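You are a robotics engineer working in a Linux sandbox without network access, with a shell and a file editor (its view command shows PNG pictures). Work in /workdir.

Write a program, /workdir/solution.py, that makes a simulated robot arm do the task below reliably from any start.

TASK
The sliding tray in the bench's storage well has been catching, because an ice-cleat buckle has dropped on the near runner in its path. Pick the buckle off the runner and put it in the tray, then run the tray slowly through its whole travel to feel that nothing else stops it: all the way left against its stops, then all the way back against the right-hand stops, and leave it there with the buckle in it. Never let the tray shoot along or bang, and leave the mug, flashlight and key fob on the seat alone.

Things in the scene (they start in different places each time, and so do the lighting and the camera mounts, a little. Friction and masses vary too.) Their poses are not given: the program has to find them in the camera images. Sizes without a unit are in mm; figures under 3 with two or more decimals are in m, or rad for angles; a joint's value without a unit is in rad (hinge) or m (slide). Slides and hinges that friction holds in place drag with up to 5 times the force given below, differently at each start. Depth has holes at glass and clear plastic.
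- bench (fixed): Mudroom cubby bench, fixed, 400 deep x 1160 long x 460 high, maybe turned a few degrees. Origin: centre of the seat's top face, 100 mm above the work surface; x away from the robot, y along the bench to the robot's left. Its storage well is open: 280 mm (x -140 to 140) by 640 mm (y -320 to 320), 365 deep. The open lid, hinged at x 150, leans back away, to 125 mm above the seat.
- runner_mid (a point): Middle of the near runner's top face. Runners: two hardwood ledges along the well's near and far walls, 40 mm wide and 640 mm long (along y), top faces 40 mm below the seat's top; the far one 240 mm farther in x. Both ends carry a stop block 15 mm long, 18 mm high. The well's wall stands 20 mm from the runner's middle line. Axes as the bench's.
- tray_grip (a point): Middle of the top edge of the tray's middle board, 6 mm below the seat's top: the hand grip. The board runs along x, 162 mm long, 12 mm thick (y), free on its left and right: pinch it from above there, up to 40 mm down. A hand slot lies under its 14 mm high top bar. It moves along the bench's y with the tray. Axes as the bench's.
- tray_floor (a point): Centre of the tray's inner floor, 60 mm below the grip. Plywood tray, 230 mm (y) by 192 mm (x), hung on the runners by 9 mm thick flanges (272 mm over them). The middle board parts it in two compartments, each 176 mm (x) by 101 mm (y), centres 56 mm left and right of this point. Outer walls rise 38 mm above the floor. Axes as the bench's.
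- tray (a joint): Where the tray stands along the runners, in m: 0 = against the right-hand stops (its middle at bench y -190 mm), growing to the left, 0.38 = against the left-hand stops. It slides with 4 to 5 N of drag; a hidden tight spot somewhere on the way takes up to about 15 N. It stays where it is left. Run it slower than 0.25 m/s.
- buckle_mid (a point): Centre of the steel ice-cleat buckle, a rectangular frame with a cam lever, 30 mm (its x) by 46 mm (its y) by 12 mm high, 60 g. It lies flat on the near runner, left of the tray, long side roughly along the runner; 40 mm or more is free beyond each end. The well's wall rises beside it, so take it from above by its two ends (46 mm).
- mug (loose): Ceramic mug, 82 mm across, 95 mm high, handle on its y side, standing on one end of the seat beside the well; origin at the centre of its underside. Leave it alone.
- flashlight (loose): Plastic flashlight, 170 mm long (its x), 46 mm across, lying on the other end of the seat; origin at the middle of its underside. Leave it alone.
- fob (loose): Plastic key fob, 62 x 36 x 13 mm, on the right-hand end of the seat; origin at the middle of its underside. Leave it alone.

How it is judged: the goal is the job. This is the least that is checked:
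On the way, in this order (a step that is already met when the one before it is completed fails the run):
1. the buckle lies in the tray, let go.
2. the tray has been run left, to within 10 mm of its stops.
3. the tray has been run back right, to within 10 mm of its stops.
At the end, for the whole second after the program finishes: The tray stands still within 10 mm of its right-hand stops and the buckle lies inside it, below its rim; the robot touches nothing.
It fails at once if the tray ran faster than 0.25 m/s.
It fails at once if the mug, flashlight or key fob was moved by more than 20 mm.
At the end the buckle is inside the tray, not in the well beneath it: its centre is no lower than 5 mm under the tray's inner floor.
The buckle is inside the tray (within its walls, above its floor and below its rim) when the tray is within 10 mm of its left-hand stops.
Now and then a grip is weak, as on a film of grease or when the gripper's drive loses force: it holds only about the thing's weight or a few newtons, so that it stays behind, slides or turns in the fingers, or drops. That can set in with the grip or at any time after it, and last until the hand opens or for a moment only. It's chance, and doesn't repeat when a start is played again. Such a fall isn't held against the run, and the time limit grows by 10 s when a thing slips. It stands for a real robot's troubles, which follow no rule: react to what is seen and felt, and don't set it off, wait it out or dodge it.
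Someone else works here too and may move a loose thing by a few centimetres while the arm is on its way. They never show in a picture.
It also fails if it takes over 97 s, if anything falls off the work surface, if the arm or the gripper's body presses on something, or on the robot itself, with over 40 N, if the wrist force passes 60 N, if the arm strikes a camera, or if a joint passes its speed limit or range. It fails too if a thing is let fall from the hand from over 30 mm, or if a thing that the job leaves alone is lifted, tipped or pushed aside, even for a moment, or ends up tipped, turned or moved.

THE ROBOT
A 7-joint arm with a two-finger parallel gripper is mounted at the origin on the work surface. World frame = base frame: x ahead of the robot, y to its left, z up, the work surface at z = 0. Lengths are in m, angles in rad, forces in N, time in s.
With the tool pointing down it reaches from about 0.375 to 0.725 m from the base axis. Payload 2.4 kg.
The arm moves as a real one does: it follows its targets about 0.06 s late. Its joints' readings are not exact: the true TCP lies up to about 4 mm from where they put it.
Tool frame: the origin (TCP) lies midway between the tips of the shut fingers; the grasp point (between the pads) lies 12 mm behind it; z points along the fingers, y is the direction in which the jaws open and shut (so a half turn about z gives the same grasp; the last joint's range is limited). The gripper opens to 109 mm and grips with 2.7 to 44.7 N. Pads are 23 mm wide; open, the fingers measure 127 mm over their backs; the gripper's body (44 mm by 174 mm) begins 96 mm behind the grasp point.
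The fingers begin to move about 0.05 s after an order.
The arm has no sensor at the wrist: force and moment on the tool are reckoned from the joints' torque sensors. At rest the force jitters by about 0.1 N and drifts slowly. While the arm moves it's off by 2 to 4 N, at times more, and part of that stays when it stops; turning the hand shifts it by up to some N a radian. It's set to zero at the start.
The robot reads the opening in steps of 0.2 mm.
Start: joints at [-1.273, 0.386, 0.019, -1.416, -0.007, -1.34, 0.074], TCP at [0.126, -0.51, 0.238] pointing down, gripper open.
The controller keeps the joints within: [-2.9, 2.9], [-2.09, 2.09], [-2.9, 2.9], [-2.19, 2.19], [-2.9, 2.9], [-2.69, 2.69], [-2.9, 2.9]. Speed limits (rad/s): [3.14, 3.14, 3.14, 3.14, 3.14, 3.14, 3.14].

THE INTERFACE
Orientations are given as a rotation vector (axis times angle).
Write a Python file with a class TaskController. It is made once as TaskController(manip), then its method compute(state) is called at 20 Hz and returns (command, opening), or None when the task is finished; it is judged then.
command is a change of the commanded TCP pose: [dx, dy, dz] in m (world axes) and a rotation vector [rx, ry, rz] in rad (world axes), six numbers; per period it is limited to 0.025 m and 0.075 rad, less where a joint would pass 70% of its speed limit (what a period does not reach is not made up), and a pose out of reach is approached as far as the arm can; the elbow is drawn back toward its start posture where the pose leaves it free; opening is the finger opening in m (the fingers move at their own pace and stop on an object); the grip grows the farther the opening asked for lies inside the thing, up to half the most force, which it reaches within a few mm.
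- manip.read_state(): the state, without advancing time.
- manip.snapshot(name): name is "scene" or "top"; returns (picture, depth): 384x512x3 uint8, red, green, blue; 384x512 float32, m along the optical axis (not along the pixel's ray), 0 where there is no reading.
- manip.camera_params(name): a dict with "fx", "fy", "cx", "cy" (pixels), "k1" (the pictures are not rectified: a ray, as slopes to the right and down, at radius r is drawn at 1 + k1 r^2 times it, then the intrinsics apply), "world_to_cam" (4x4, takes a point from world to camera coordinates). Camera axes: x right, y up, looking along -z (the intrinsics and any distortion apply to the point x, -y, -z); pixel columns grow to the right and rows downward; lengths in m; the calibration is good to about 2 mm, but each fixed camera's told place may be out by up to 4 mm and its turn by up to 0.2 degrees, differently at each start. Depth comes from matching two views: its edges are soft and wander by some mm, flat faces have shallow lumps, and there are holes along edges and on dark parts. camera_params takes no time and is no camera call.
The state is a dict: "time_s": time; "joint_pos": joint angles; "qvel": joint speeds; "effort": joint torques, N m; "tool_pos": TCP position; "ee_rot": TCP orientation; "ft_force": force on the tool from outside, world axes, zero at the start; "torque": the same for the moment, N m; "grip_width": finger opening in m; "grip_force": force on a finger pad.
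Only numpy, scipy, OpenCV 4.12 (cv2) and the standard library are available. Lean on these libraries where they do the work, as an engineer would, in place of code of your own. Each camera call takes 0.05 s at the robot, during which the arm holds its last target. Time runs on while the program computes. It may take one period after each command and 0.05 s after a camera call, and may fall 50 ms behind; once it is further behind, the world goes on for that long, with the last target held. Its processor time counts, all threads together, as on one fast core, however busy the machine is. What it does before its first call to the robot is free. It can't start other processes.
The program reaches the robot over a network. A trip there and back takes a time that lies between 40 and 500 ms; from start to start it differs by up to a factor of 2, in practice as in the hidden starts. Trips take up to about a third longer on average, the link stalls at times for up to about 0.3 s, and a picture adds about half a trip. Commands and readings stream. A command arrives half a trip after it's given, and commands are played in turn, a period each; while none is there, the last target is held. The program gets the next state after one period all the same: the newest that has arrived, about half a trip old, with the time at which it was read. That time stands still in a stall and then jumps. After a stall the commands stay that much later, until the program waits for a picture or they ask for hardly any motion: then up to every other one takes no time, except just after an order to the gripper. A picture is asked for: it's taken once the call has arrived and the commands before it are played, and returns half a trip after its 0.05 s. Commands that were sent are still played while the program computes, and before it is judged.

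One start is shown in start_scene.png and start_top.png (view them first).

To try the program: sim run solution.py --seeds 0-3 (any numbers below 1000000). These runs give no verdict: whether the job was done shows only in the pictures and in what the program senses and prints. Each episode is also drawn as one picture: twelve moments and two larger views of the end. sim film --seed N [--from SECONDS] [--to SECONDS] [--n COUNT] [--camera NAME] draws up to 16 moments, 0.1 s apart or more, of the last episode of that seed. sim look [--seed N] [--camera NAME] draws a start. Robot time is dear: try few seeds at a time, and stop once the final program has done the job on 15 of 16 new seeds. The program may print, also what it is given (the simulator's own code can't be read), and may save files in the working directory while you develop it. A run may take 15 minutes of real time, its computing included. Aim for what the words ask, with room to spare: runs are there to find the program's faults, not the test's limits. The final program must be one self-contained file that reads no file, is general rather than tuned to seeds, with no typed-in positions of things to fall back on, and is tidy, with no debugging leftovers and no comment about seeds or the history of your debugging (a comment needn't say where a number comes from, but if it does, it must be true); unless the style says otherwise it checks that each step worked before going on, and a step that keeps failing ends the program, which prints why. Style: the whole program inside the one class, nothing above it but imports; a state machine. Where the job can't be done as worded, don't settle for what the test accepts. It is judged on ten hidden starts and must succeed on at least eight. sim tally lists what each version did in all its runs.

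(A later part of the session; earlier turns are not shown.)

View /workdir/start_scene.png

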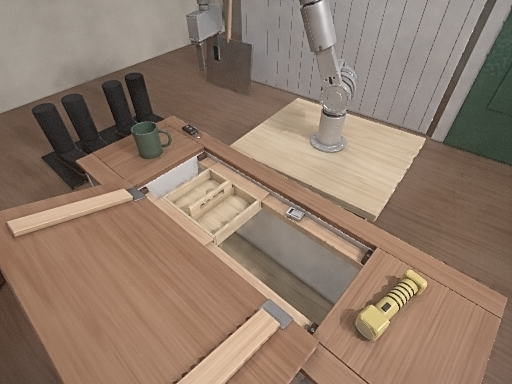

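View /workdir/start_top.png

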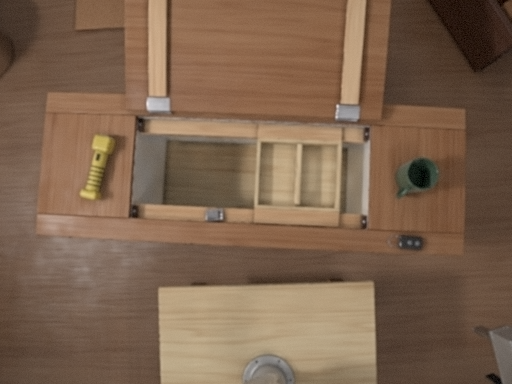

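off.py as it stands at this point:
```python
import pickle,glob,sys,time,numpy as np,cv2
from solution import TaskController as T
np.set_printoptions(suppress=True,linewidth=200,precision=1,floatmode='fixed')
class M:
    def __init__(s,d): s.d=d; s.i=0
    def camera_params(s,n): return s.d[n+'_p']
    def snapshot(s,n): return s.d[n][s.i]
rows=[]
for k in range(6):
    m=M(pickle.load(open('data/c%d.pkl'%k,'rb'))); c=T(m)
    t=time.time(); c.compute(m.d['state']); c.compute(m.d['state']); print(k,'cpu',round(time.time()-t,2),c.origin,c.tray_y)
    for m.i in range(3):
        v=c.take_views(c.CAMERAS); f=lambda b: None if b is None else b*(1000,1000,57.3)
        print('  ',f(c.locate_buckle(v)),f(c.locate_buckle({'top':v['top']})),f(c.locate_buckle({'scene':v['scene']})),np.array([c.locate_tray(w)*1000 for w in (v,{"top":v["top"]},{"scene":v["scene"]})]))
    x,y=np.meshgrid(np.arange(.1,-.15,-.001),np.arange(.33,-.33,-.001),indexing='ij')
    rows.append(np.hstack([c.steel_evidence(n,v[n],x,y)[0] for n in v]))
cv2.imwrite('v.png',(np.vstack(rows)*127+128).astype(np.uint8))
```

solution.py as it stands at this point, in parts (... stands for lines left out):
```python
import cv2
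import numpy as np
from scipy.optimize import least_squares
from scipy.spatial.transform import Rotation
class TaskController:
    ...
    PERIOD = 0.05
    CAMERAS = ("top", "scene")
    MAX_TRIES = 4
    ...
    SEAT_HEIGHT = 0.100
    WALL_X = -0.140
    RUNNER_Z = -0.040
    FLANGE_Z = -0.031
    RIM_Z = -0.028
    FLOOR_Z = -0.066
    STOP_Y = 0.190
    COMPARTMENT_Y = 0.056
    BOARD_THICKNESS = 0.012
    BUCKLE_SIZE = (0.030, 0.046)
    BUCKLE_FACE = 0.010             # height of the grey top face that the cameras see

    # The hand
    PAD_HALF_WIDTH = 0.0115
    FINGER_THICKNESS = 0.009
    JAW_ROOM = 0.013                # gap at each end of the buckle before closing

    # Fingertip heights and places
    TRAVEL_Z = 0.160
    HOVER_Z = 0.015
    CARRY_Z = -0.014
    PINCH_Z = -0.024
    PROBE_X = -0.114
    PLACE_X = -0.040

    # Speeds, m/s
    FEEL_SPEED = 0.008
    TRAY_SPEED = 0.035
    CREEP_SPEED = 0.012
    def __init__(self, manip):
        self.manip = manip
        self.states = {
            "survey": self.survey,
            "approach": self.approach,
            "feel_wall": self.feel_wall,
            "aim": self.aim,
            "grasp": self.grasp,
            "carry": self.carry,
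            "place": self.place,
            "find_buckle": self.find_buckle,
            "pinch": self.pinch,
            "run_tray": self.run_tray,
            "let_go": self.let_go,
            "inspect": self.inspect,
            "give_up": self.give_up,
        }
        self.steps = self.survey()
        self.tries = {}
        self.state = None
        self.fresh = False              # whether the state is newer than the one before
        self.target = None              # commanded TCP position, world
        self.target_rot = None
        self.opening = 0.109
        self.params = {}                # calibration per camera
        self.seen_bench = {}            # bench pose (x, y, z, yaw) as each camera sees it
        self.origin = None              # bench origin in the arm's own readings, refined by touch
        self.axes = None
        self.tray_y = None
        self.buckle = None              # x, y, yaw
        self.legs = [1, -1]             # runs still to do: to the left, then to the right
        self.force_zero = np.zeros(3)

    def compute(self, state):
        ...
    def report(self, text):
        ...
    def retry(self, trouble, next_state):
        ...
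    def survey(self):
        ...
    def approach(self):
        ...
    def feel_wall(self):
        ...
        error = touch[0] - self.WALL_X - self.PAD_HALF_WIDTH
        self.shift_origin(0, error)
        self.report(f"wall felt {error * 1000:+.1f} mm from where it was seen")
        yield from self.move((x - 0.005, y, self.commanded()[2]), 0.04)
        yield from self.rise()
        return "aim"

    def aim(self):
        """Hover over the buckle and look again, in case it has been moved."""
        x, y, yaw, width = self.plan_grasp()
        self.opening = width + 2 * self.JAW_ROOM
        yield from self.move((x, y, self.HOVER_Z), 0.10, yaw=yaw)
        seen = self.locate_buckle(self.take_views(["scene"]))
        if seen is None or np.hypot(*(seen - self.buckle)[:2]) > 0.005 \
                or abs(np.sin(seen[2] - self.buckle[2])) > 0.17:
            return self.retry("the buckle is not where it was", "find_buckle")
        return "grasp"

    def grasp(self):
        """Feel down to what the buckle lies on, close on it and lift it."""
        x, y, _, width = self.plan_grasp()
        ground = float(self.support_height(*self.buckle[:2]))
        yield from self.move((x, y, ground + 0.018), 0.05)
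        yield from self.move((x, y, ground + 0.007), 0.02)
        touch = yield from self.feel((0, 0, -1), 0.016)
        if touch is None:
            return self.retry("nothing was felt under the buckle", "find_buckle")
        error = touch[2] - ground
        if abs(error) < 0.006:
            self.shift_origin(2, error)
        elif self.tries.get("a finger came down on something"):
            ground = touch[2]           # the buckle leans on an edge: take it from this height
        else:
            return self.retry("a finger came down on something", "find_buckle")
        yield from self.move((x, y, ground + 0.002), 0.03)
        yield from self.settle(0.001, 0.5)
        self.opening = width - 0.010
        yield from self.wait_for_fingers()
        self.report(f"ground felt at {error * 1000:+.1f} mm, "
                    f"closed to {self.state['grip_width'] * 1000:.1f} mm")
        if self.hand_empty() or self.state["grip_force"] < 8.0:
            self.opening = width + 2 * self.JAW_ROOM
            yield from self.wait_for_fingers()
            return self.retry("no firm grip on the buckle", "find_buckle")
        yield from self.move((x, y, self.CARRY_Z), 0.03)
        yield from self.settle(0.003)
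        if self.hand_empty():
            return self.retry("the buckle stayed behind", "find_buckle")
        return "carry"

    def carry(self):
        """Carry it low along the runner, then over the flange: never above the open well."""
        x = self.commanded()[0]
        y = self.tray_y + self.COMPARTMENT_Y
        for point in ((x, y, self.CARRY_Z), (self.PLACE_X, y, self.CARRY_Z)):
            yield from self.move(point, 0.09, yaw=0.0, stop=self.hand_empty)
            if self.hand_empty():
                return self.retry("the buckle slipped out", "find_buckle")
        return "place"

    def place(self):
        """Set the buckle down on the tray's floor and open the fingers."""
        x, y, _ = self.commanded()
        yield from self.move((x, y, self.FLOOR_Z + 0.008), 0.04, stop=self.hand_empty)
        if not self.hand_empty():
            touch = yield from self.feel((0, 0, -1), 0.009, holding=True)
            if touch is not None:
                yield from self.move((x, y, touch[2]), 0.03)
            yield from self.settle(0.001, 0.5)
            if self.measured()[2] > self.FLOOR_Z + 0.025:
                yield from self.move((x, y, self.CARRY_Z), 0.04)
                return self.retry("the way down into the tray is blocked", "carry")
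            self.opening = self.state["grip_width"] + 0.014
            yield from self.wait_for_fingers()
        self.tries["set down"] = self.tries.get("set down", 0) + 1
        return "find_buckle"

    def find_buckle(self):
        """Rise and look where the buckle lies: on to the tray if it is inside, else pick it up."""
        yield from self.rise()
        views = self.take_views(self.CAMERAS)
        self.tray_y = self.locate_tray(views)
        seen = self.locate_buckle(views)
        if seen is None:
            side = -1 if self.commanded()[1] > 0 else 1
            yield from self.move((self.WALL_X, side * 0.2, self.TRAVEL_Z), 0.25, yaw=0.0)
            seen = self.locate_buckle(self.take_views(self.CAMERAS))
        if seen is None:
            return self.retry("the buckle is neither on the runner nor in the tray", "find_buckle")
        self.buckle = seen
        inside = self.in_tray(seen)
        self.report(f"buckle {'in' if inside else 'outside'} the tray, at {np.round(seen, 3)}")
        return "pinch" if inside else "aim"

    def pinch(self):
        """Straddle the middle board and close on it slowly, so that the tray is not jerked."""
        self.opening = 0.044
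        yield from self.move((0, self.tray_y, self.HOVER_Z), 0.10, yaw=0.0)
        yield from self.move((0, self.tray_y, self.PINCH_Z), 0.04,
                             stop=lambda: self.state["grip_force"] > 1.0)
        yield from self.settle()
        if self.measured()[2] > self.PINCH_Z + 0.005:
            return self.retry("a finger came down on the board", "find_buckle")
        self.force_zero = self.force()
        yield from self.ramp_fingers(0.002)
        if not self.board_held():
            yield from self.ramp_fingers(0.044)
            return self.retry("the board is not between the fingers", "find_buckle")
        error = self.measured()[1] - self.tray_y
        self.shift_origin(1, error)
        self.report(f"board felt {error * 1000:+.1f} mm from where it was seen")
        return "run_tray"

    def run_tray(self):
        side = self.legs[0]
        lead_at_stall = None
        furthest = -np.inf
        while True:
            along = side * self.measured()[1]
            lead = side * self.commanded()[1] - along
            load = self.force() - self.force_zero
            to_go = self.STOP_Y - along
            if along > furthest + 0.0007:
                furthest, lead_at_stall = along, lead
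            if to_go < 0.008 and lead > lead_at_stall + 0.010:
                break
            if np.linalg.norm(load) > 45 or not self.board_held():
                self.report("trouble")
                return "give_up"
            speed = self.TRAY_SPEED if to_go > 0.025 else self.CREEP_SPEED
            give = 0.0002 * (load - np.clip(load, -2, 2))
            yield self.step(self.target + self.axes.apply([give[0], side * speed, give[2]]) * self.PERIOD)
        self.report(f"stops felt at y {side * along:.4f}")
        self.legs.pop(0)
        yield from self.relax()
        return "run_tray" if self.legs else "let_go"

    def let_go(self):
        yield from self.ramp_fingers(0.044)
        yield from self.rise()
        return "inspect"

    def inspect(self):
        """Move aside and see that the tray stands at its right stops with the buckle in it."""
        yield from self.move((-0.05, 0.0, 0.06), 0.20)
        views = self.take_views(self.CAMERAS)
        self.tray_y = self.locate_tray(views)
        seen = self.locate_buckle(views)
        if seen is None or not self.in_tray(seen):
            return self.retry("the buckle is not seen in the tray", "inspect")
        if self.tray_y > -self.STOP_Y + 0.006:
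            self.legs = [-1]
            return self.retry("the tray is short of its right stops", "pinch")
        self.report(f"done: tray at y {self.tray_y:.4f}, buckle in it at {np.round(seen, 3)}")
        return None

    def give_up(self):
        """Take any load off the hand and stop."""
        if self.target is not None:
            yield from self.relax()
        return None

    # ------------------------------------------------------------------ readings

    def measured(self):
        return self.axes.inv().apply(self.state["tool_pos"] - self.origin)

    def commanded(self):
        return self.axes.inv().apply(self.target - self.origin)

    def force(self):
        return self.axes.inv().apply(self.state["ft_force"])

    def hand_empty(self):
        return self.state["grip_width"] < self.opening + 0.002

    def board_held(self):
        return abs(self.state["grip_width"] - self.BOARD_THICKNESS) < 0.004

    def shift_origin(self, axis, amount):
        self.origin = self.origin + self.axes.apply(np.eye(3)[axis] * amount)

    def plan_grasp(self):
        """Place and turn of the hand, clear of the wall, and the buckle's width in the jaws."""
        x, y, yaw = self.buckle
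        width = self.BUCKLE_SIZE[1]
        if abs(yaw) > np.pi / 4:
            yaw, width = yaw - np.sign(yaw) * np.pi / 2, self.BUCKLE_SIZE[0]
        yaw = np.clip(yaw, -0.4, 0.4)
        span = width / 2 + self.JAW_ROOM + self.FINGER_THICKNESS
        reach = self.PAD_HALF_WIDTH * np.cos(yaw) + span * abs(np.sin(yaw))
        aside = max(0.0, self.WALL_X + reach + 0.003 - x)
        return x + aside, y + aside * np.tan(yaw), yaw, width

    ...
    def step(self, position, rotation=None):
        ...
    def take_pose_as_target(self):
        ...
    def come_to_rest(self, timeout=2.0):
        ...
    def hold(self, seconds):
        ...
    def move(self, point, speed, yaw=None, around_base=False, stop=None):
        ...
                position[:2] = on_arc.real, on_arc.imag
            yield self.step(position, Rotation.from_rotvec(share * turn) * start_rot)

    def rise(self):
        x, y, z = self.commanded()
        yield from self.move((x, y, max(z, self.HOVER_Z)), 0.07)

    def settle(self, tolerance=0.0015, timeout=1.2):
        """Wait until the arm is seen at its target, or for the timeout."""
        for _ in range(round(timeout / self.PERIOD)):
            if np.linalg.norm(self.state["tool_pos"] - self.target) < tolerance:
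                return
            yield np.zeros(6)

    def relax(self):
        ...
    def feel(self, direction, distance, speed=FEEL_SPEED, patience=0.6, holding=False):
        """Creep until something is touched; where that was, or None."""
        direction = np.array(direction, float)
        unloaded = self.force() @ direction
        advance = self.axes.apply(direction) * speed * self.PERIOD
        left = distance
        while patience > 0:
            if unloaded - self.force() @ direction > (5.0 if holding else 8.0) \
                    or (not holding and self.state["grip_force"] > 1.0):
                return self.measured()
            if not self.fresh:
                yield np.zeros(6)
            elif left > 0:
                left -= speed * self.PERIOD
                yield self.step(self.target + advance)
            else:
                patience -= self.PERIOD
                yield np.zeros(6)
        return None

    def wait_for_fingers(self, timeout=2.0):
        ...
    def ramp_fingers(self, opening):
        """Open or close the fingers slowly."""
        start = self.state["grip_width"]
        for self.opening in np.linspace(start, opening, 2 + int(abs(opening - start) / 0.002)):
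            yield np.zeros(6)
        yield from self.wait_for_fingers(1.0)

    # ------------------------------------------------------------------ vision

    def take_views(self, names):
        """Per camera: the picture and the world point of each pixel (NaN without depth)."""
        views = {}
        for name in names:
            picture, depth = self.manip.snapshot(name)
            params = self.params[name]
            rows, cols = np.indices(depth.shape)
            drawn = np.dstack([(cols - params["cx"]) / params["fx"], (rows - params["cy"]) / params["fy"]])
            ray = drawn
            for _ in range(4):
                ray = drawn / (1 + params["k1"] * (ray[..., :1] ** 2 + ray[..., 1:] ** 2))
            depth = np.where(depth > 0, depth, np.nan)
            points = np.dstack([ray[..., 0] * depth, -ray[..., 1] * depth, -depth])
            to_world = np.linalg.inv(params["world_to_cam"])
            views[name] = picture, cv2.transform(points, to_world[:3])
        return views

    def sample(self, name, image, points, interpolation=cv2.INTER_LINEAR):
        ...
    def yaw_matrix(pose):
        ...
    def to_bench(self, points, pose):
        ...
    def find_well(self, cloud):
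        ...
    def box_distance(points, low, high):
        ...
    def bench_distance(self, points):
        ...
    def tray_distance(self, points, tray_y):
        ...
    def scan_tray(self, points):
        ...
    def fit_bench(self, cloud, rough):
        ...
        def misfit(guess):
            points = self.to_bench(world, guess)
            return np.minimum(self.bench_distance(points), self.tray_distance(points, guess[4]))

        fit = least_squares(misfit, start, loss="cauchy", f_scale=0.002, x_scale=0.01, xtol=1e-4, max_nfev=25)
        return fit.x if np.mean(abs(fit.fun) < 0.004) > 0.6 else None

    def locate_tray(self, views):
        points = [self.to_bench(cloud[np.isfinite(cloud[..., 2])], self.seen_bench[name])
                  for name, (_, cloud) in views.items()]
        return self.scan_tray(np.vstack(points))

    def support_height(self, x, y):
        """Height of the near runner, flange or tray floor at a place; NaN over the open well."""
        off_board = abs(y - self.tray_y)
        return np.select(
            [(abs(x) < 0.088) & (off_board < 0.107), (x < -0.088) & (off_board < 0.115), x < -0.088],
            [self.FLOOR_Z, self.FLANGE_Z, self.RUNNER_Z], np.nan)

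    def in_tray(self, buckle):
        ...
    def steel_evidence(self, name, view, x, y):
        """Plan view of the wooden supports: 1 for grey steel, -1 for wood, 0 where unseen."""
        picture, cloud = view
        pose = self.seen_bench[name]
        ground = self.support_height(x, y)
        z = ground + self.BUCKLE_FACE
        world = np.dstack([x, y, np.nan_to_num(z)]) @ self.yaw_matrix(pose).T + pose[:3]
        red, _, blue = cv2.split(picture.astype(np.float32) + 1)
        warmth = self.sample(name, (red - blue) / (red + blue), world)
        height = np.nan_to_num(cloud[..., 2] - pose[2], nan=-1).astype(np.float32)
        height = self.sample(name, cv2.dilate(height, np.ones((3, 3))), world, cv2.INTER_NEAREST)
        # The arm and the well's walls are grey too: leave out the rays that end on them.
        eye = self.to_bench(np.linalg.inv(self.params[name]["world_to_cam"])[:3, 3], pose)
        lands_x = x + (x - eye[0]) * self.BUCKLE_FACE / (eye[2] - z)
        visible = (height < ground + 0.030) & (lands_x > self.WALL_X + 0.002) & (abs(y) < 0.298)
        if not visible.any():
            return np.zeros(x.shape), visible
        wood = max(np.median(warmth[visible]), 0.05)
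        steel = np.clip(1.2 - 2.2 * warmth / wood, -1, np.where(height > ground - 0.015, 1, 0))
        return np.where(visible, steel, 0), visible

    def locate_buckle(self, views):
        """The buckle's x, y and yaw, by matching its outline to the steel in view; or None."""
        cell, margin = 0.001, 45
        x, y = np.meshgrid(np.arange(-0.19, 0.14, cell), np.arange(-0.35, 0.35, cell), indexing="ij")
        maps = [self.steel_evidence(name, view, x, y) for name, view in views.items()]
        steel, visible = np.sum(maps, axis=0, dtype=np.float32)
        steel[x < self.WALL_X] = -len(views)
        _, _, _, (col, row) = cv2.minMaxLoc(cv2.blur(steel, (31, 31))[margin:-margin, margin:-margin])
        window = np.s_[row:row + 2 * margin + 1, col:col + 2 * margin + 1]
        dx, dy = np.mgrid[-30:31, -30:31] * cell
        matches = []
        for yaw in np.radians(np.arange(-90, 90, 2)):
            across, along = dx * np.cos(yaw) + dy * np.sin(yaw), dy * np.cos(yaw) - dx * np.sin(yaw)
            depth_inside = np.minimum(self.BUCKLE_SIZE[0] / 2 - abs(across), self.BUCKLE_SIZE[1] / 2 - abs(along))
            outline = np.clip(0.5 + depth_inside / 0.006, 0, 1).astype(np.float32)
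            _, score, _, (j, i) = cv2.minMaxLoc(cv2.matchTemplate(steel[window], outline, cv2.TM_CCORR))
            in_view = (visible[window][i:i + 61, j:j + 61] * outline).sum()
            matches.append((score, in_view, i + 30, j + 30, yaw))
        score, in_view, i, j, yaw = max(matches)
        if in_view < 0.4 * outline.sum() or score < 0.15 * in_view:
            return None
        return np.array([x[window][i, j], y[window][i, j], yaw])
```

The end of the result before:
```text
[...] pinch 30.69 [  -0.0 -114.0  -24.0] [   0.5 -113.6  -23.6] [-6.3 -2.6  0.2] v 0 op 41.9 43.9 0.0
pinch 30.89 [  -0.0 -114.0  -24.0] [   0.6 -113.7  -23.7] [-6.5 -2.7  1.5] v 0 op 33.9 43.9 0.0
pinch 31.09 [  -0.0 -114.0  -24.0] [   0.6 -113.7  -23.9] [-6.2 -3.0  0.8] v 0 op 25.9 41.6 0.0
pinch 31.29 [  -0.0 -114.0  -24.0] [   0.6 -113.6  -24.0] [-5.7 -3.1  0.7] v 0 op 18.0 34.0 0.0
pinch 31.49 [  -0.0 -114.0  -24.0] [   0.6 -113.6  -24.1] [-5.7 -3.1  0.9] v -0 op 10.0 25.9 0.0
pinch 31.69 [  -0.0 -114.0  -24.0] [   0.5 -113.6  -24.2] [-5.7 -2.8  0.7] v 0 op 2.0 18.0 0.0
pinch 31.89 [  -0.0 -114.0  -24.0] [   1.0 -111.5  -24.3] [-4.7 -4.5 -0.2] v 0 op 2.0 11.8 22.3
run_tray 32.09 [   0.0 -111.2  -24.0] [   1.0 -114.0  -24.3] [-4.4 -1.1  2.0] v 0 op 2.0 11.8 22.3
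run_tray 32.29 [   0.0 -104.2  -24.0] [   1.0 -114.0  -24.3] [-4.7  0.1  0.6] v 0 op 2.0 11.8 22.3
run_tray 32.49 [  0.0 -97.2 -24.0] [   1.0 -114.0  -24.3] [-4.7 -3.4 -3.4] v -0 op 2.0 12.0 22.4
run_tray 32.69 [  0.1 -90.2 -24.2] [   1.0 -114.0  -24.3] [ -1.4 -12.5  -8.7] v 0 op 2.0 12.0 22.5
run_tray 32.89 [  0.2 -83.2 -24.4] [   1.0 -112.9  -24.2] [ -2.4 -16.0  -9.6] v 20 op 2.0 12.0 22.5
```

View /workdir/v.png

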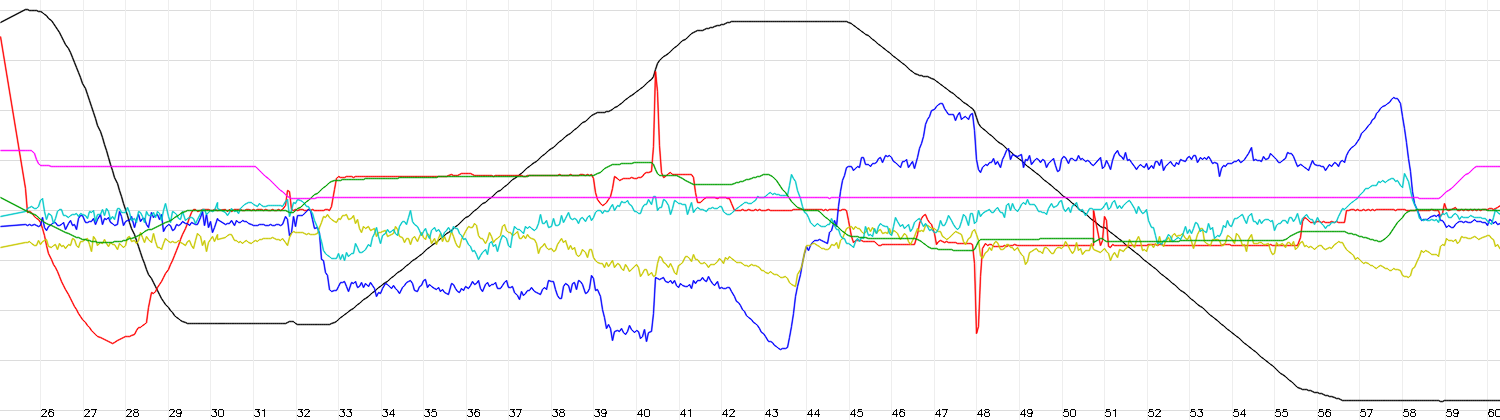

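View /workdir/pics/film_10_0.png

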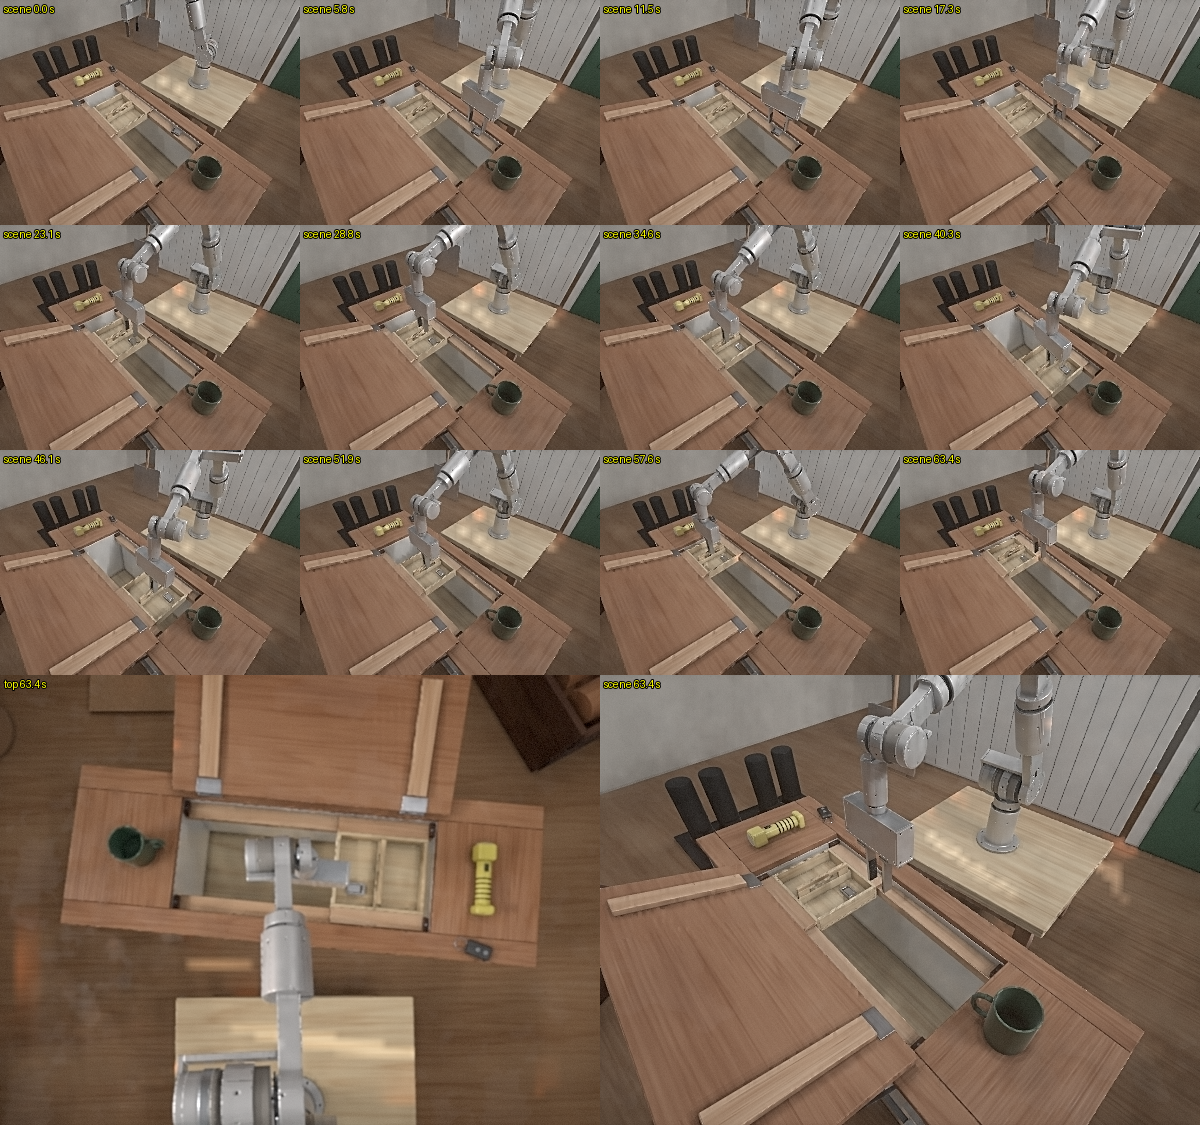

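```bash
cd /workdir; cat > ev.py <<'E'
import sys,lg,numpy as np,cv2
from solution import TaskController as T
rows=[]
for n in sys.argv[1:]:
  for r in lg.load(n):
    if 'pics' not in r: continue
    class M:
        def snapshot(s,n): return dict(r['pics'])[n]
    c=T(M()); c.params=r['params']; c.seen_bench=r['seen']; c.tray_y=r['tray_y']
    v=c.take_views(list(dict(r['pics']))); b=c.locate_buckle(v); print(r['tag'],round(r['st']['time_s'],1),None if b is None else b*(1000,1000,57.3))
    x,y=np.meshgrid(np.arange(.1,-.15,-.001),np.arange(.31,-.31,-.001),indexing='ij'); row=[]
    for k in ('top','scene'):
        if k not in v: row+=[np.zeros(x.shape+(3,),np.uint8)]*2; continue
        e=(c.steel_evidence(k,v[k],x,y)[0]*127+128).astype(np.uint8); p=c.seen_bench[k]
        w=np.dstack([x,y,np.nan_to_num(c.support_height(x,y),nan=-.04)+.01])@c.yaw_matrix(p).T+p[:3]
        row+=[np.nan_to_num(c.sample(k,v[k][0],w)).astype(np.uint8)[...,::-1],np.dstack([e]*3)]
    rows.append(np.hstack(row))
cv2.imwrite('v.png',cv2.resize(np.vstack(rows),None,fx=.75,fy=.75,interpolation=cv2.INTER_AREA))
E
python3 ev.py logs/r15528988.pkl
```

View /workdir/v.png

```text
approach 0.0 [-120.0  185.0   10.0]
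grasp 10.9 [-120.0  184.0    8.0]
find_buckle 23.2 None
pinch 25.0 [-43.0 -58.0   0.0]
inspect 61.4 [ -43.0 -135.0    0.0]
```

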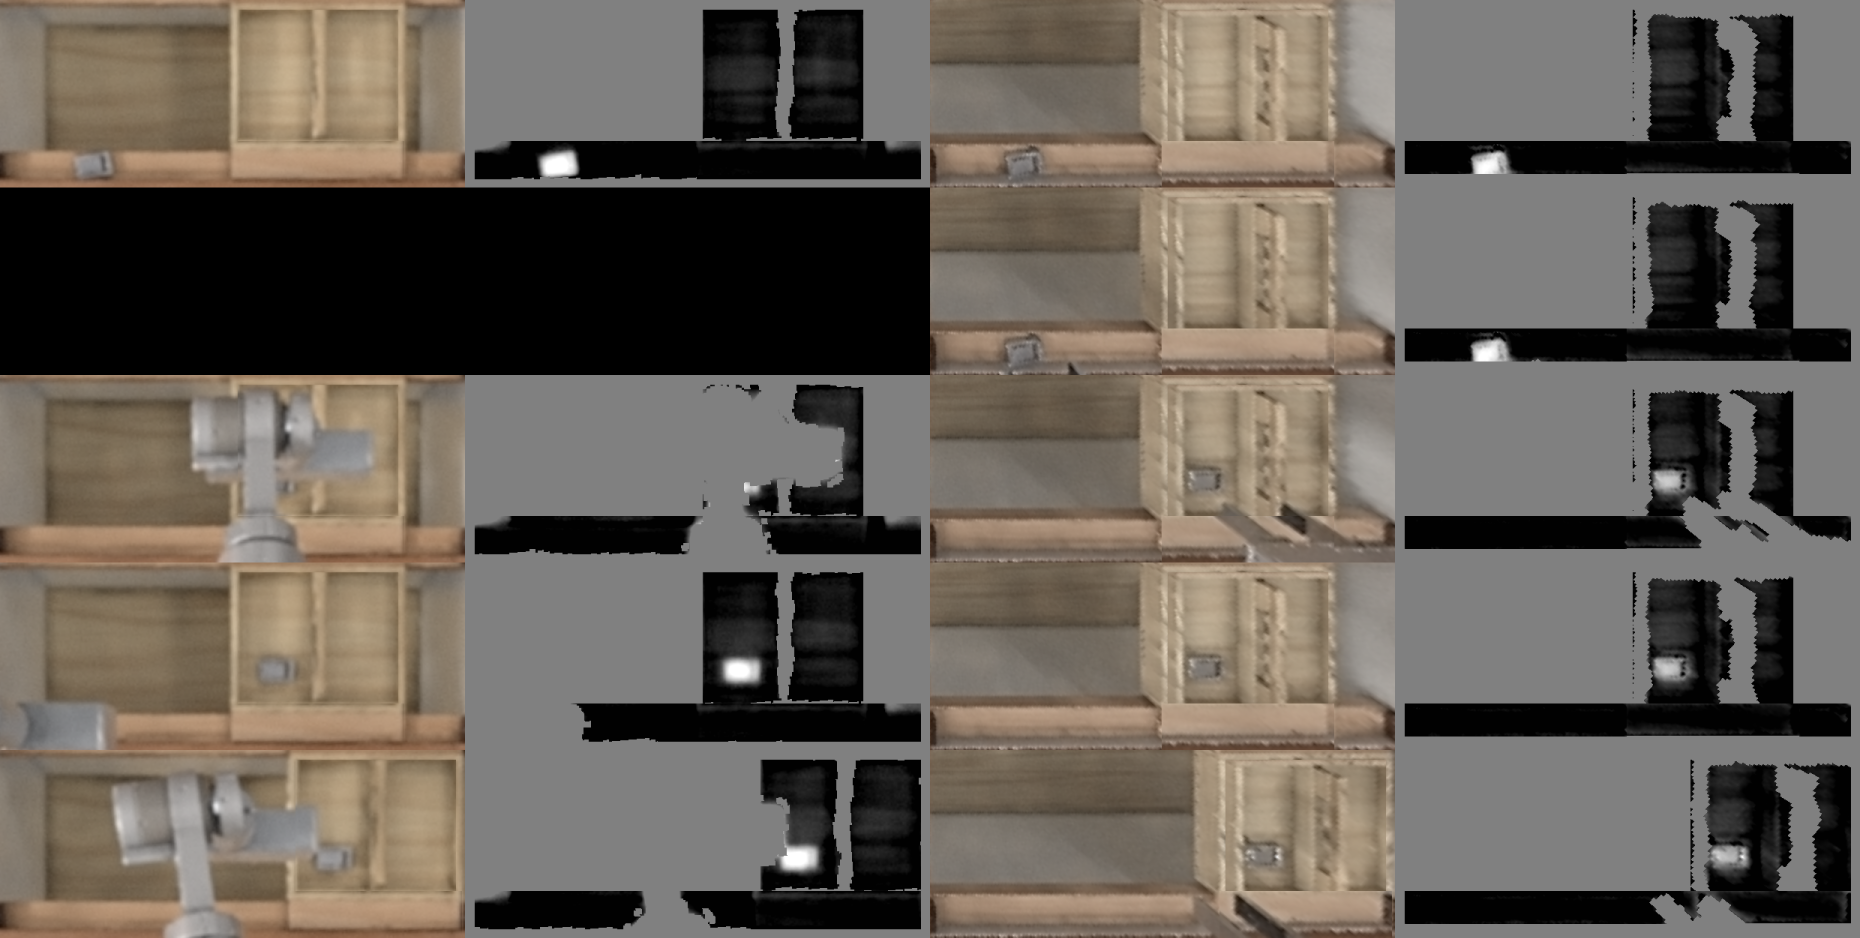

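```bash
cd /workdir; python3 - <<'E'
s=open('solution.py').read()
a=s.index('    def aim(self):'); b=s.index('    def give_up(self):')
s=s[:a]+'''    def aim(self):
        """Hover over the buckle and look again, in case it has been moved."""
        x, y, yaw, width = self.plan_grasp()
        self.opening = width + 2 * self.JAW_ROOM
        yield from self.move((x, y, self.HOVER_Z), 0.10, yaw=yaw)
        seen = self.look(["scene"])
        if seen is None or self.in_tray(seen):
            return self.retry("the buckle is not under the hand", "find_buckle")
        if np.hypot(*(seen - self.buckle)[:2]) > 0.005 or abs(np.sin(seen[2] - self.buckle[2])) > 0.17:
            self.buckle = seen
            return self.retry("the buckle has moved", "aim")
        return "reach_down"

    def reach_down(self):
        """Straddle the buckle and feel for what it lies on; stop just clear of that."""
        x, y, _, width = self.plan_grasp()
        span = width / 2 + self.JAW_ROOM + self.FINGER_THICKNESS
        ground = np.nanmax(self.support_height(x, y + np.array([-span, span])), initial=self.RUNNER_Z)
        yield from self.move((x, y, ground + 0.018), 0.05)
        yield from self.move((x, y, ground + 0.007), 0.02)
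        touch = yield from self.feel((0, 0, -1), 0.020)
        if touch is None or touch[2] > ground + 0.007:
            return self.retry("the fingertips did not land beside the buckle", "find_buckle")
        if not self.height_felt:
            self.height_felt = True
            self.shift_origin(2, touch[2] - ground)
            self.report(f"runner felt {(touch[2] - ground) * 1000:+.1f} mm from its nominal height")
        yield from self.move((x, y, self.measured()[2] + 0.0015), 0.03)
        yield from self.hold(0.3)
        return "grasp"

    def grasp(self):
        """Close on the buckle, check the grip, lift, and check that it came along."""
        x, y, _, width = self.plan_grasp()
        self.opening = width - 0.010
        yield from self.wait_for_fingers()
        empty = self.hand_empty()
        if empty or self.state["grip_force"] < self.FIRM_GRIP:
            self.opening = width + 2 * self.JAW_ROOM
            yield from self.wait_for_fingers()
            if empty:
                return self.retry("the fingers closed on nothing", "find_buckle")
            return self.retry("the grip on the buckle is weak", "grasp")
        self.report(f"buckle gripped at {self.state['grip_width'] * 1000:.1f} mm")
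        yield from self.move((x, y, self.CARRY_Z), 0.03)
        yield from self.settle(0.003)
        if self.hand_empty():
            return self.retry("the buckle stayed behind", "find_buckle")
        return "carry"

    def carry(self):
        """Carry it low along the runner, then in over the flange: never above the open well."""
        x = self.commanded()[0]
        y = self.tray_y + self.COMPARTMENT_Y
        for point in ((x, y, self.CARRY_Z), (self.PLACE_X, y, self.CARRY_Z)):
            yield from self.move(point, 0.09, yaw=0.0, stop=self.hand_empty)
            if self.hand_empty():
                return self.retry("the buckle slipped out on the way", "find_buckle")
        return "place"

    def place(self):
        """Set the buckle down on the tray's floor and open the fingers."""
        x, y, _ = self.commanded()
        yield from self.move((x, y, self.FLOOR_Z + 0.016), 0.04, stop=self.hand_empty)
        if self.hand_empty():
            return self.retry("the buckle slipped out over the tray", "find_buckle")
        if (yield from self.feel((0, 0, -1), 0.016, holding=True)) is not None:
            yield from self.relax()
        if self.measured()[2] > self.FLOOR_Z + 0.025:
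            yield from self.move((x, y, self.CARRY_Z), 0.04)
            return self.retry("the way down into the tray is blocked", "place")
        self.opening = self.state["grip_width"] + 0.014
        yield from self.wait_for_fingers()
        return "find_buckle"

    def find_buckle(self):
        """Rise and see where the buckle lies: on to the tray if it is inside, else pick it up."""
        yield from self.rise()
        seen = self.look(self.CAMERAS)
        if seen is None:
            yield from self.stand_aside()
            seen = self.look(self.CAMERAS)
        if seen is None:
            return self.retry("the buckle is neither on the runner nor in the tray", "find_buckle")
        self.buckle = seen
        if not self.in_tray(seen):
            return self.retry("the buckle lies outside the tray", "aim")
        self.report("the buckle lies in the tray")
        return "pinch"

    def pinch(self):
        """Straddle the middle board and close on it slowly, so that the tray is not jerked."""
        self.opening = self.PINCH_OPENING
        yield from self.move((0, self.tray_y, self.HOVER_Z), 0.14, yaw=0.0)
        yield from self.move((0, self.tray_y, self.BOARD_Z + 0.004), 0.03)
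        if (yield from self.feel((0, 0, -1), 0.010, speed=0.014, patience=0.0)) is None:
            yield from self.move((0, self.tray_y, self.PINCH_Z), 0.02, stop=self.pad_touched)
            yield from self.settle()
        if self.measured()[2] > self.PINCH_Z + 0.005:
            yield from self.relax()
            return self.retry("a finger came down on the board", "find_board")
        self.force_zero = self.force()
        yield from self.ramp_fingers(0.002)
        yield from self.come_to_rest()
        if not self.board_held():
            yield from self.release_board()
            return self.retry("no firm grip on the board", "find_board")
        error = self.measured()[1] - self.tray_y
        self.shift_origin(1, error)
        self.report(f"board felt {error * 1000:+.1f} mm from where it was seen")
        return "run_tray"

    def run_tray(self):
        """Push the tray to its stops on one side, creeping where it drags and near the end.

        The arm gives like a spring, so the tray's place is read from the hand, not the target.
        """
        side = self.legs[0]
        loads = []
        furthest, moved_at = side * self.measured()[1], self.state["time_s"]
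        while True:
            along, now = side * self.measured()[1], self.state["time_s"]
            force = self.force() - self.force_zero
            loads.append(-side * force[1])
            load = np.mean(loads[-4:])
            if along > furthest + 0.0007:
                furthest, moved_at = along, now
                self.drags.append(load)
            excess = load - np.median(self.drags) if self.drags else 0.0
            to_go = self.STOP_Y - along

            if not self.board_held():
                yield from self.release_board()
                return self.retry("the grip on the board gave way", "find_board")
            # Unless it is right at the stops' place, push harder than a tight spot would take.
            if now - moved_at > 0.4 and to_go < 0.008 and excess > (5.0 if to_go < 0.004 else 14.0):
                break
            if load > self.JAM_FORCE or to_go < -0.015:
                yield from self.release_board()
                return self.retry("the tray jams or overruns its stops' place", "find_board")

            speed = self.CREEP_SPEED if to_go < 0.025 or excess > 4.0 else self.TRAY_SPEED
            # Yield to forces across the runners, within a few mm of the grip's line.
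            goal = self.commanded() + 0.0002 * (force - np.clip(force, -2, 2)) * self.PERIOD
            goal[0] = np.clip(goal[0], -0.008, 0.008)
            goal[1] = self.commanded()[1] + side * speed * self.PERIOD
            goal[2] = np.clip(goal[2], self.PINCH_Z - 0.004, self.PINCH_Z + 0.004)
            yield self.step(self.origin + self.axes.apply(goal))

        self.report(f"{'left' if side > 0 else 'right'} stops felt {-to_go * 1000:+.1f} mm "
                    f"from their place; the tray drags with {np.median(self.drags):.0f} N")
        self.shift_origin(1, -side * to_go)
        self.legs.pop(0)
        if self.legs:
            yield from self.relax()
            return "run_tray"
        yield from self.release_board()
        return "inspect"

    def find_board(self):
        """Rise and see where the tray stands, to take hold of it again."""
        yield from self.rise()
        self.look(self.CAMERAS)
        return "pinch"

    def inspect(self):
        """Stand aside and see that the tray is at its right stops with the buckle in it."""
        yield from self.stand_aside()
        seen = self.look(self.CAMERAS)
        if seen is None or not self.in_tray(seen):
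            return self.retry("the buckle is not seen in the tray", "inspect")
        gap = self.tray_y + self.STOP_Y
        if gap > 0.006:
            self.legs = [-1]
            return self.retry("the tray is short of its right stops", "pinch")
        self.report(f"done: the buckle is in the tray, seen {gap * 1000:.1f} mm from its right stops")
        return None

'''+s[b:]
s=s.replace('''            "grasp": self.grasp,''','''            "reach_down": self.reach_down,
            "grasp": self.grasp,''').replace('"let_go": self.let_go','"find_board": self.find_board')
s=s.replace("    BOARD_THICKNESS = 0.012\n","    BOARD_Z = -0.006\n    BOARD_THICKNESS = 0.012\n")
s=s.replace("before closing\n","before closing\n    PINCH_OPENING = 0.044\n    FIRM_GRIP = 8.0                 # N on a pad\n    JAM_FORCE = 45.0                # N along the runners\n")
s=s.replace("        self.force_zero = np.zeros(3)\n","        self.height_felt = False\n        self.force_zero = np.zeros(3)   # the force reading before the board is gripped\n        self.drags = []                 # loads felt while the tray was moving\n")
s=s.replace('''        return abs(self.state["grip_width"] - self.BOARD_THICKNESS) < 0.004
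''','''        return (abs(self.state["grip_width"] - self.BOARD_THICKNESS) < 0.004
                and self.state["grip_force"] > self.FIRM_GRIP)

    def pad_touched(self):
        return self.state["grip_force"] > 1.0
''')
s=s.replace('''            if unloaded - self.force() @ direction > (5.0 if holding else 8.0) \\
                    or (not holding and self.state["grip_force"] > 1.0):
                return self.measured()
            if not self.fresh:''','''            load = unloaded - self.force() @ direction
            if (load > 5.0) if holding else (load > 8.0 or self.pad_touched()):
                return self.measured()
            if not self.fresh:''')
s=s.replace("        while patience > 0:\n","        while left > 0 or patience > 0:\n")
s=s.replace("self.WALL_X + reach + 0.003 - x","self.WALL_X + reach + 0.004 - x")
s=s.replace('''    def settle(self''','''    def stand_aside(self):
        """Rise and move along the runner, clear of both cameras' view of the tray."""
        yield from self.rise()
        yield from self.move((self.PROBE_X, self.tray_y + 0.28, 0.09), 0.20, yaw=0.0)

    def settle(self''')
s=s.replace('''    # ------------------------------------------------------------------ vision
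''','''    def release_board(self):
        """Take the load off, then open the fingers."""
        yield from self.relax()
        yield from self.ramp_fingers(np.clip(self.state["grip_width"] + 0.016, self.PINCH_OPENING, 0.109))

    # ------------------------------------------------------------------ vision

    def look(self, names):
        """Update the tray's place from new pictures; the buckle's x, y and yaw, or None."""
        views = self.take_views(names)
        points = [self.to_bench(cloud[np.isfinite(cloud[..., 2])], self.seen_bench[name])
                  for name, (_, cloud) in views.items()]
        self.tray_y = self.scan_tray(np.vstack(points))
        return self.locate_buckle(views)
''')
a=s.index('    def locate_tray(self'); b=s.index('    def support_height')
s=s[:a]+s[b:]
s=s.replace("        return views\n","        self.state = self.manip.read_state()\n        return views\n")
a=s.index('        if not visible.any():'); b=s.index('        return np.where(visible, steel, 0)')
s=s[:a]+'''        wood = np.ones(x.shape)
        for level in (visible & (ground == self.FLOOR_Z), visible & (ground > self.FLOOR_Z)):
            if level.any():
                wood[level] = max(np.median(warmth[level]), 0.05)
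        steel = np.clip(2 - 3 * warmth / wood, -1, np.where(height > ground - 0.015, 1, 0))
'''+s[b:]
s=s.replace("score < 0.15 * in_view","score < 0.1 * in_view")
s=s.replace("        return np.array([x[window][i, j]","        if getattr(self,'dbg',0): print('   q %.2f %.2f'%(score/in_view,in_view/outline.sum()),end='')\n        return np.array([x[window][i, j]")
open('solution.py','w').write(s)
E
sed -i 's/c=T(m)/c=T(m); c.dbg=0/; s/,np.array(\[c.locate_tray.*$/)/; s/    def snapshot(s,n): return s.d\[n\]\[s.i\]/&\n    def read_state(s): return s.d["state"]/; s/for m.i in range(3):/c.dbg=1\n    for m.i in range(2):/' off.py
sed -i "s/        def snapshot(s,n): return dict(r\['pics'\])\[n\]/&\n        def read_state(s): return r['st']/; s/c=T(M());/c=T(M()); c.dbg=1;/" ev.py
python3 off.py; python3 ev.py logs/r15528988.pkl
```

```text
  0.0 s  tray at y -0.113, buckle at [-0.1  0.2  0.1]
0 cpu 0.43 [ 0.6 -0.0  0.1] -0.11309431138989579
   q 0.88 1.89   q 0.92 0.98   q 0.84 0.91   [-119.0  185.0    8.0] [-119.0  186.0    8.0] [-119.0  184.0    8.0]
   q 0.88 1.91   q 0.91 1.00   q 0.84 0.91   [-119.0  185.0    8.0] [-119.0  185.0   10.0] [-119.0  184.0    8.0]
  0.0 s  tray at y -0.165, buckle at [-0.1  0.1 -0.2]
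1 cpu 0.35 [ 0.6 -0.0  0.1] -0.16509337899032692
   q 0.71 1.77   q 0.83 0.99   q 0.59 0.75   [-121.0  109.0  -10.0] [-120.0  110.0   -8.0] [-122.0  108.0  -10.0]
   q 0.70 1.77   q 0.82 0.99   q 0.59 0.75   [-121.0  109.0  -10.0] [-120.0  110.0   -6.0] [-122.0  108.0  -10.0]
  0.0 s  tray at y -0.129, buckle at [-0.1  0.1  0.0]
2 cpu 0.38 [ 0.6 -0.0  0.1] -0.12902170104214522
   q 0.78 1.78   q 0.82 0.98   q 0.75 0.81   [-121.0   96.0    0.0] [-120.0   98.0    0.0] [-121.0   95.0    0.0]
   q 0.79 1.76   q 0.84 0.95   q 0.74 0.81   [-121.0   96.0    0.0] [-121.0   98.0    4.0] [-121.0   95.0    0.0]
  0.0 s  tray at y -0.149, buckle at [-0.1  0.1 -0.2]
3 cpu 0.37 [0.6 0.1 0.1] -0.14874989012289805
   q 0.86 1.85   q 0.89 0.99   q 0.82 0.88   [-118.0  142.0  -10.0] [-117.0  143.0   -6.0] [-118.0  142.0  -12.0]
   q 0.86 1.86   q 0.89 0.99   q 0.82 0.88   [-118.0  142.0  -10.0] [-117.0  143.0   -8.0] [-118.0  142.0  -12.0]
  0.0 s  tray at y -0.167, buckle at [-0.1  0.1  0.2]
4 cpu 0.43 [0.6 0.0 0.1] -0.16730090008277038
   q 0.79 1.85   q 0.79 0.99   q 0.82 0.85   [-119.0   94.0   10.0] [-117.0   95.0    6.0] [-120.0   94.0    8.0]
   q 0.79 1.85   q 0.80 0.99   q 0.82 0.85   [-119.0   94.0   10.0] [-117.0   94.0    8.0] [-120.0   94.0    8.0]
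  0.0 s  tray at y -0.128, buckle at [-0.1  0.1  0.0]
5 cpu 0.36 [0.6 0.0 0.1] -0.12814104318055683
   q 0.84 1.88   q 0.86 1.00   q 0.79 0.91   [-119.0  112.0    0.0] [-119.0  112.0    0.0] [-118.0  112.0    0.0]
   q 0.84 1.91   q 0.88 1.00   q 0.79 0.91   [-118.0  112.0    0.0] [-118.0  112.0    0.0] [-118.0  112.0    0.0]
   q 0.87 1.90approach 0.0 [-119.0  185.0    8.0]
   q 0.84 0.91grasp 10.9 [-119.0  184.0    6.0]
   q 0.34 1.28find_buckle 23.2 [-42.0 -58.0   0.0]
   q 0.58 2.00pinch 25.0 [-43.0 -58.0   0.0]
   q 0.65 1.95inspect 61.4 [ -43.0 -135.0    0.0]
```

```bash
cd /workdir; python3 - <<'E'
s=open('solution.py').read()
s='\n'.join(l for l in s.split('\n') if "'dbg'" not in l)
s=s.replace("(self.PROBE_X, self.tray_y + 0.28, 0.09)","(self.PROBE_X, min(self.tray_y + 0.28, 0.2), 0.09)")
s=s.replace("        self.legs.pop(0)\n","        self.tray_y = side * self.STOP_Y\n        self.legs.pop(0)\n")
open('solution.py','w').write(s)
E
cat solution.py wrap.txt > dev.py; sim run dev.py --seeds 1-4 | tee out.txt; python3 lg.py plot $(grep -o 'logs/r.*pkl' out.txt)
```

View /workdir/v.png

```text
seed 1: ran (65.82 s, 0.42 s of it while the program computed)
  peaks (forces smoothed over 0.04 s; joint_speed as a share of its limit): {'wrist_N': 20.04, 'joint_speed': 0.24}
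  printed:
    logs/r15808950.pkl
      0.8 s  tray at y -0.149, buckle at [-0.118  0.142 -0.175]
     10.1 s  wall felt -0.2 mm from where it was seen
     14.2 s  runner felt -0.9 mm from its nominal height
     15.4 s  buckle gripped at 45.7 mm
     26.1 s  the buckle lies in the tray
     30.4 s  board felt +1.2 mm from where it was seen
     43.8 s  left stops felt -1.3 mm from their place; the tray drags with 9 N
     59.1 s  right stops felt -1.2 mm from their place; the tray drags with 10 N
     64.3 s  done: the buckle is in the tray, seen -1.0 mm from its right stops
seed 2: ran (70.6 s, 0.55 s of it while the program computed)
  peaks (forces smoothed over 0.04 s; joint_speed as a share of its limit): {'wrist_N': 22.57, 'joint_speed': 0.21}
  printed:
    logs/r15809027.pkl
      0.6 s  tray at y -0.129, buckle at [-0.121  0.096  0.07 ]
      9.7 s  wall felt -2.5 mm from where it was seen
     13.5 s  runner felt -0.9 mm from its nominal height
     14.6 s  buckle gripped at 45.7 mm
     23.9 s  the buckle lies in the tray
     29.0 s  board felt +1.6 mm from where it was seen
     42.2 s  left stops felt -2.0 mm from their place; the tray drags with 10 N
     64.2 s  right stops felt -1.3 mm from their place; the tray drags with 15 N
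     69.1 s  done: the buckle is in the tray, seen -0.5 mm from its right stops
seed 3: ran (69.2 s, 0.57 s of it while the program computed)
  peaks (forces smoothed over 0.04 s; joint_speed as a share of its limit): {'wrist_N': 17.28, 'joint_speed': 0.24}
  printed:
    logs/r15809022.pkl
      0.6 s  tray at y -0.165, buckle at [-0.12   0.11  -0.175]
      9.8 s  wall felt -4.5 mm from where it was seen
     13.7 s  runner felt -0.9 mm from its nominal height
     14.8 s  buckle gripped at 45.7 mm
     26.7 s  the buckle lies in the tray
     33.5 s  board felt +3.0 mm from where it was seen
     47.6 s  left stops felt -3.2 mm from their place; the tray drags with 7 N
     63.0 s  right stops felt -1.3 mm from their place; the tray drags with 7 N
     67.7 s  done: the buckle is in the tray, seen 0.0 mm from its right stops
seed 4: ran (64.18 s, 0.49 s of it while the program computed)
  peaks (forces smoothed over 0.04 s; joint_speed as a share of its limit): {'wrist_N': 23.88, 'joint_speed': 0.22}
  printed:
    logs/r15809007.pkl
      0.7 s  tray at y -0.127, buckle at [-0.119  0.112  0.   ]
      9.7 s  wall felt -0.9 mm from where it was seen
     13.6 s  runner felt -0.9 mm from its nominal height
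     14.7 s  buckle gripped at 46.0 mm
     24.4 s  the buckle lies in the tray
     28.7 s  board felt +1.0 mm from where it was seen
     41.8 s  left stops felt -1.4 mm from their place; the tray drags with 14 N
     57.6 s  right stops felt -1.2 mm from their place; the tray drags with 13 N
     62.7 s  done: the buckle is in the tray, seen 0.0 mm from its right stops
seed 1 drawn, picture: /workdir/pics/film_14_1.png
seed 2 drawn, picture: /workdir/pics/film_14_2.png
seed 3 drawn, picture: /workdir/pics/film_14_3.png
seed 4 drawn, picture: /workdir/pics/film_14_4.png
4 run
```

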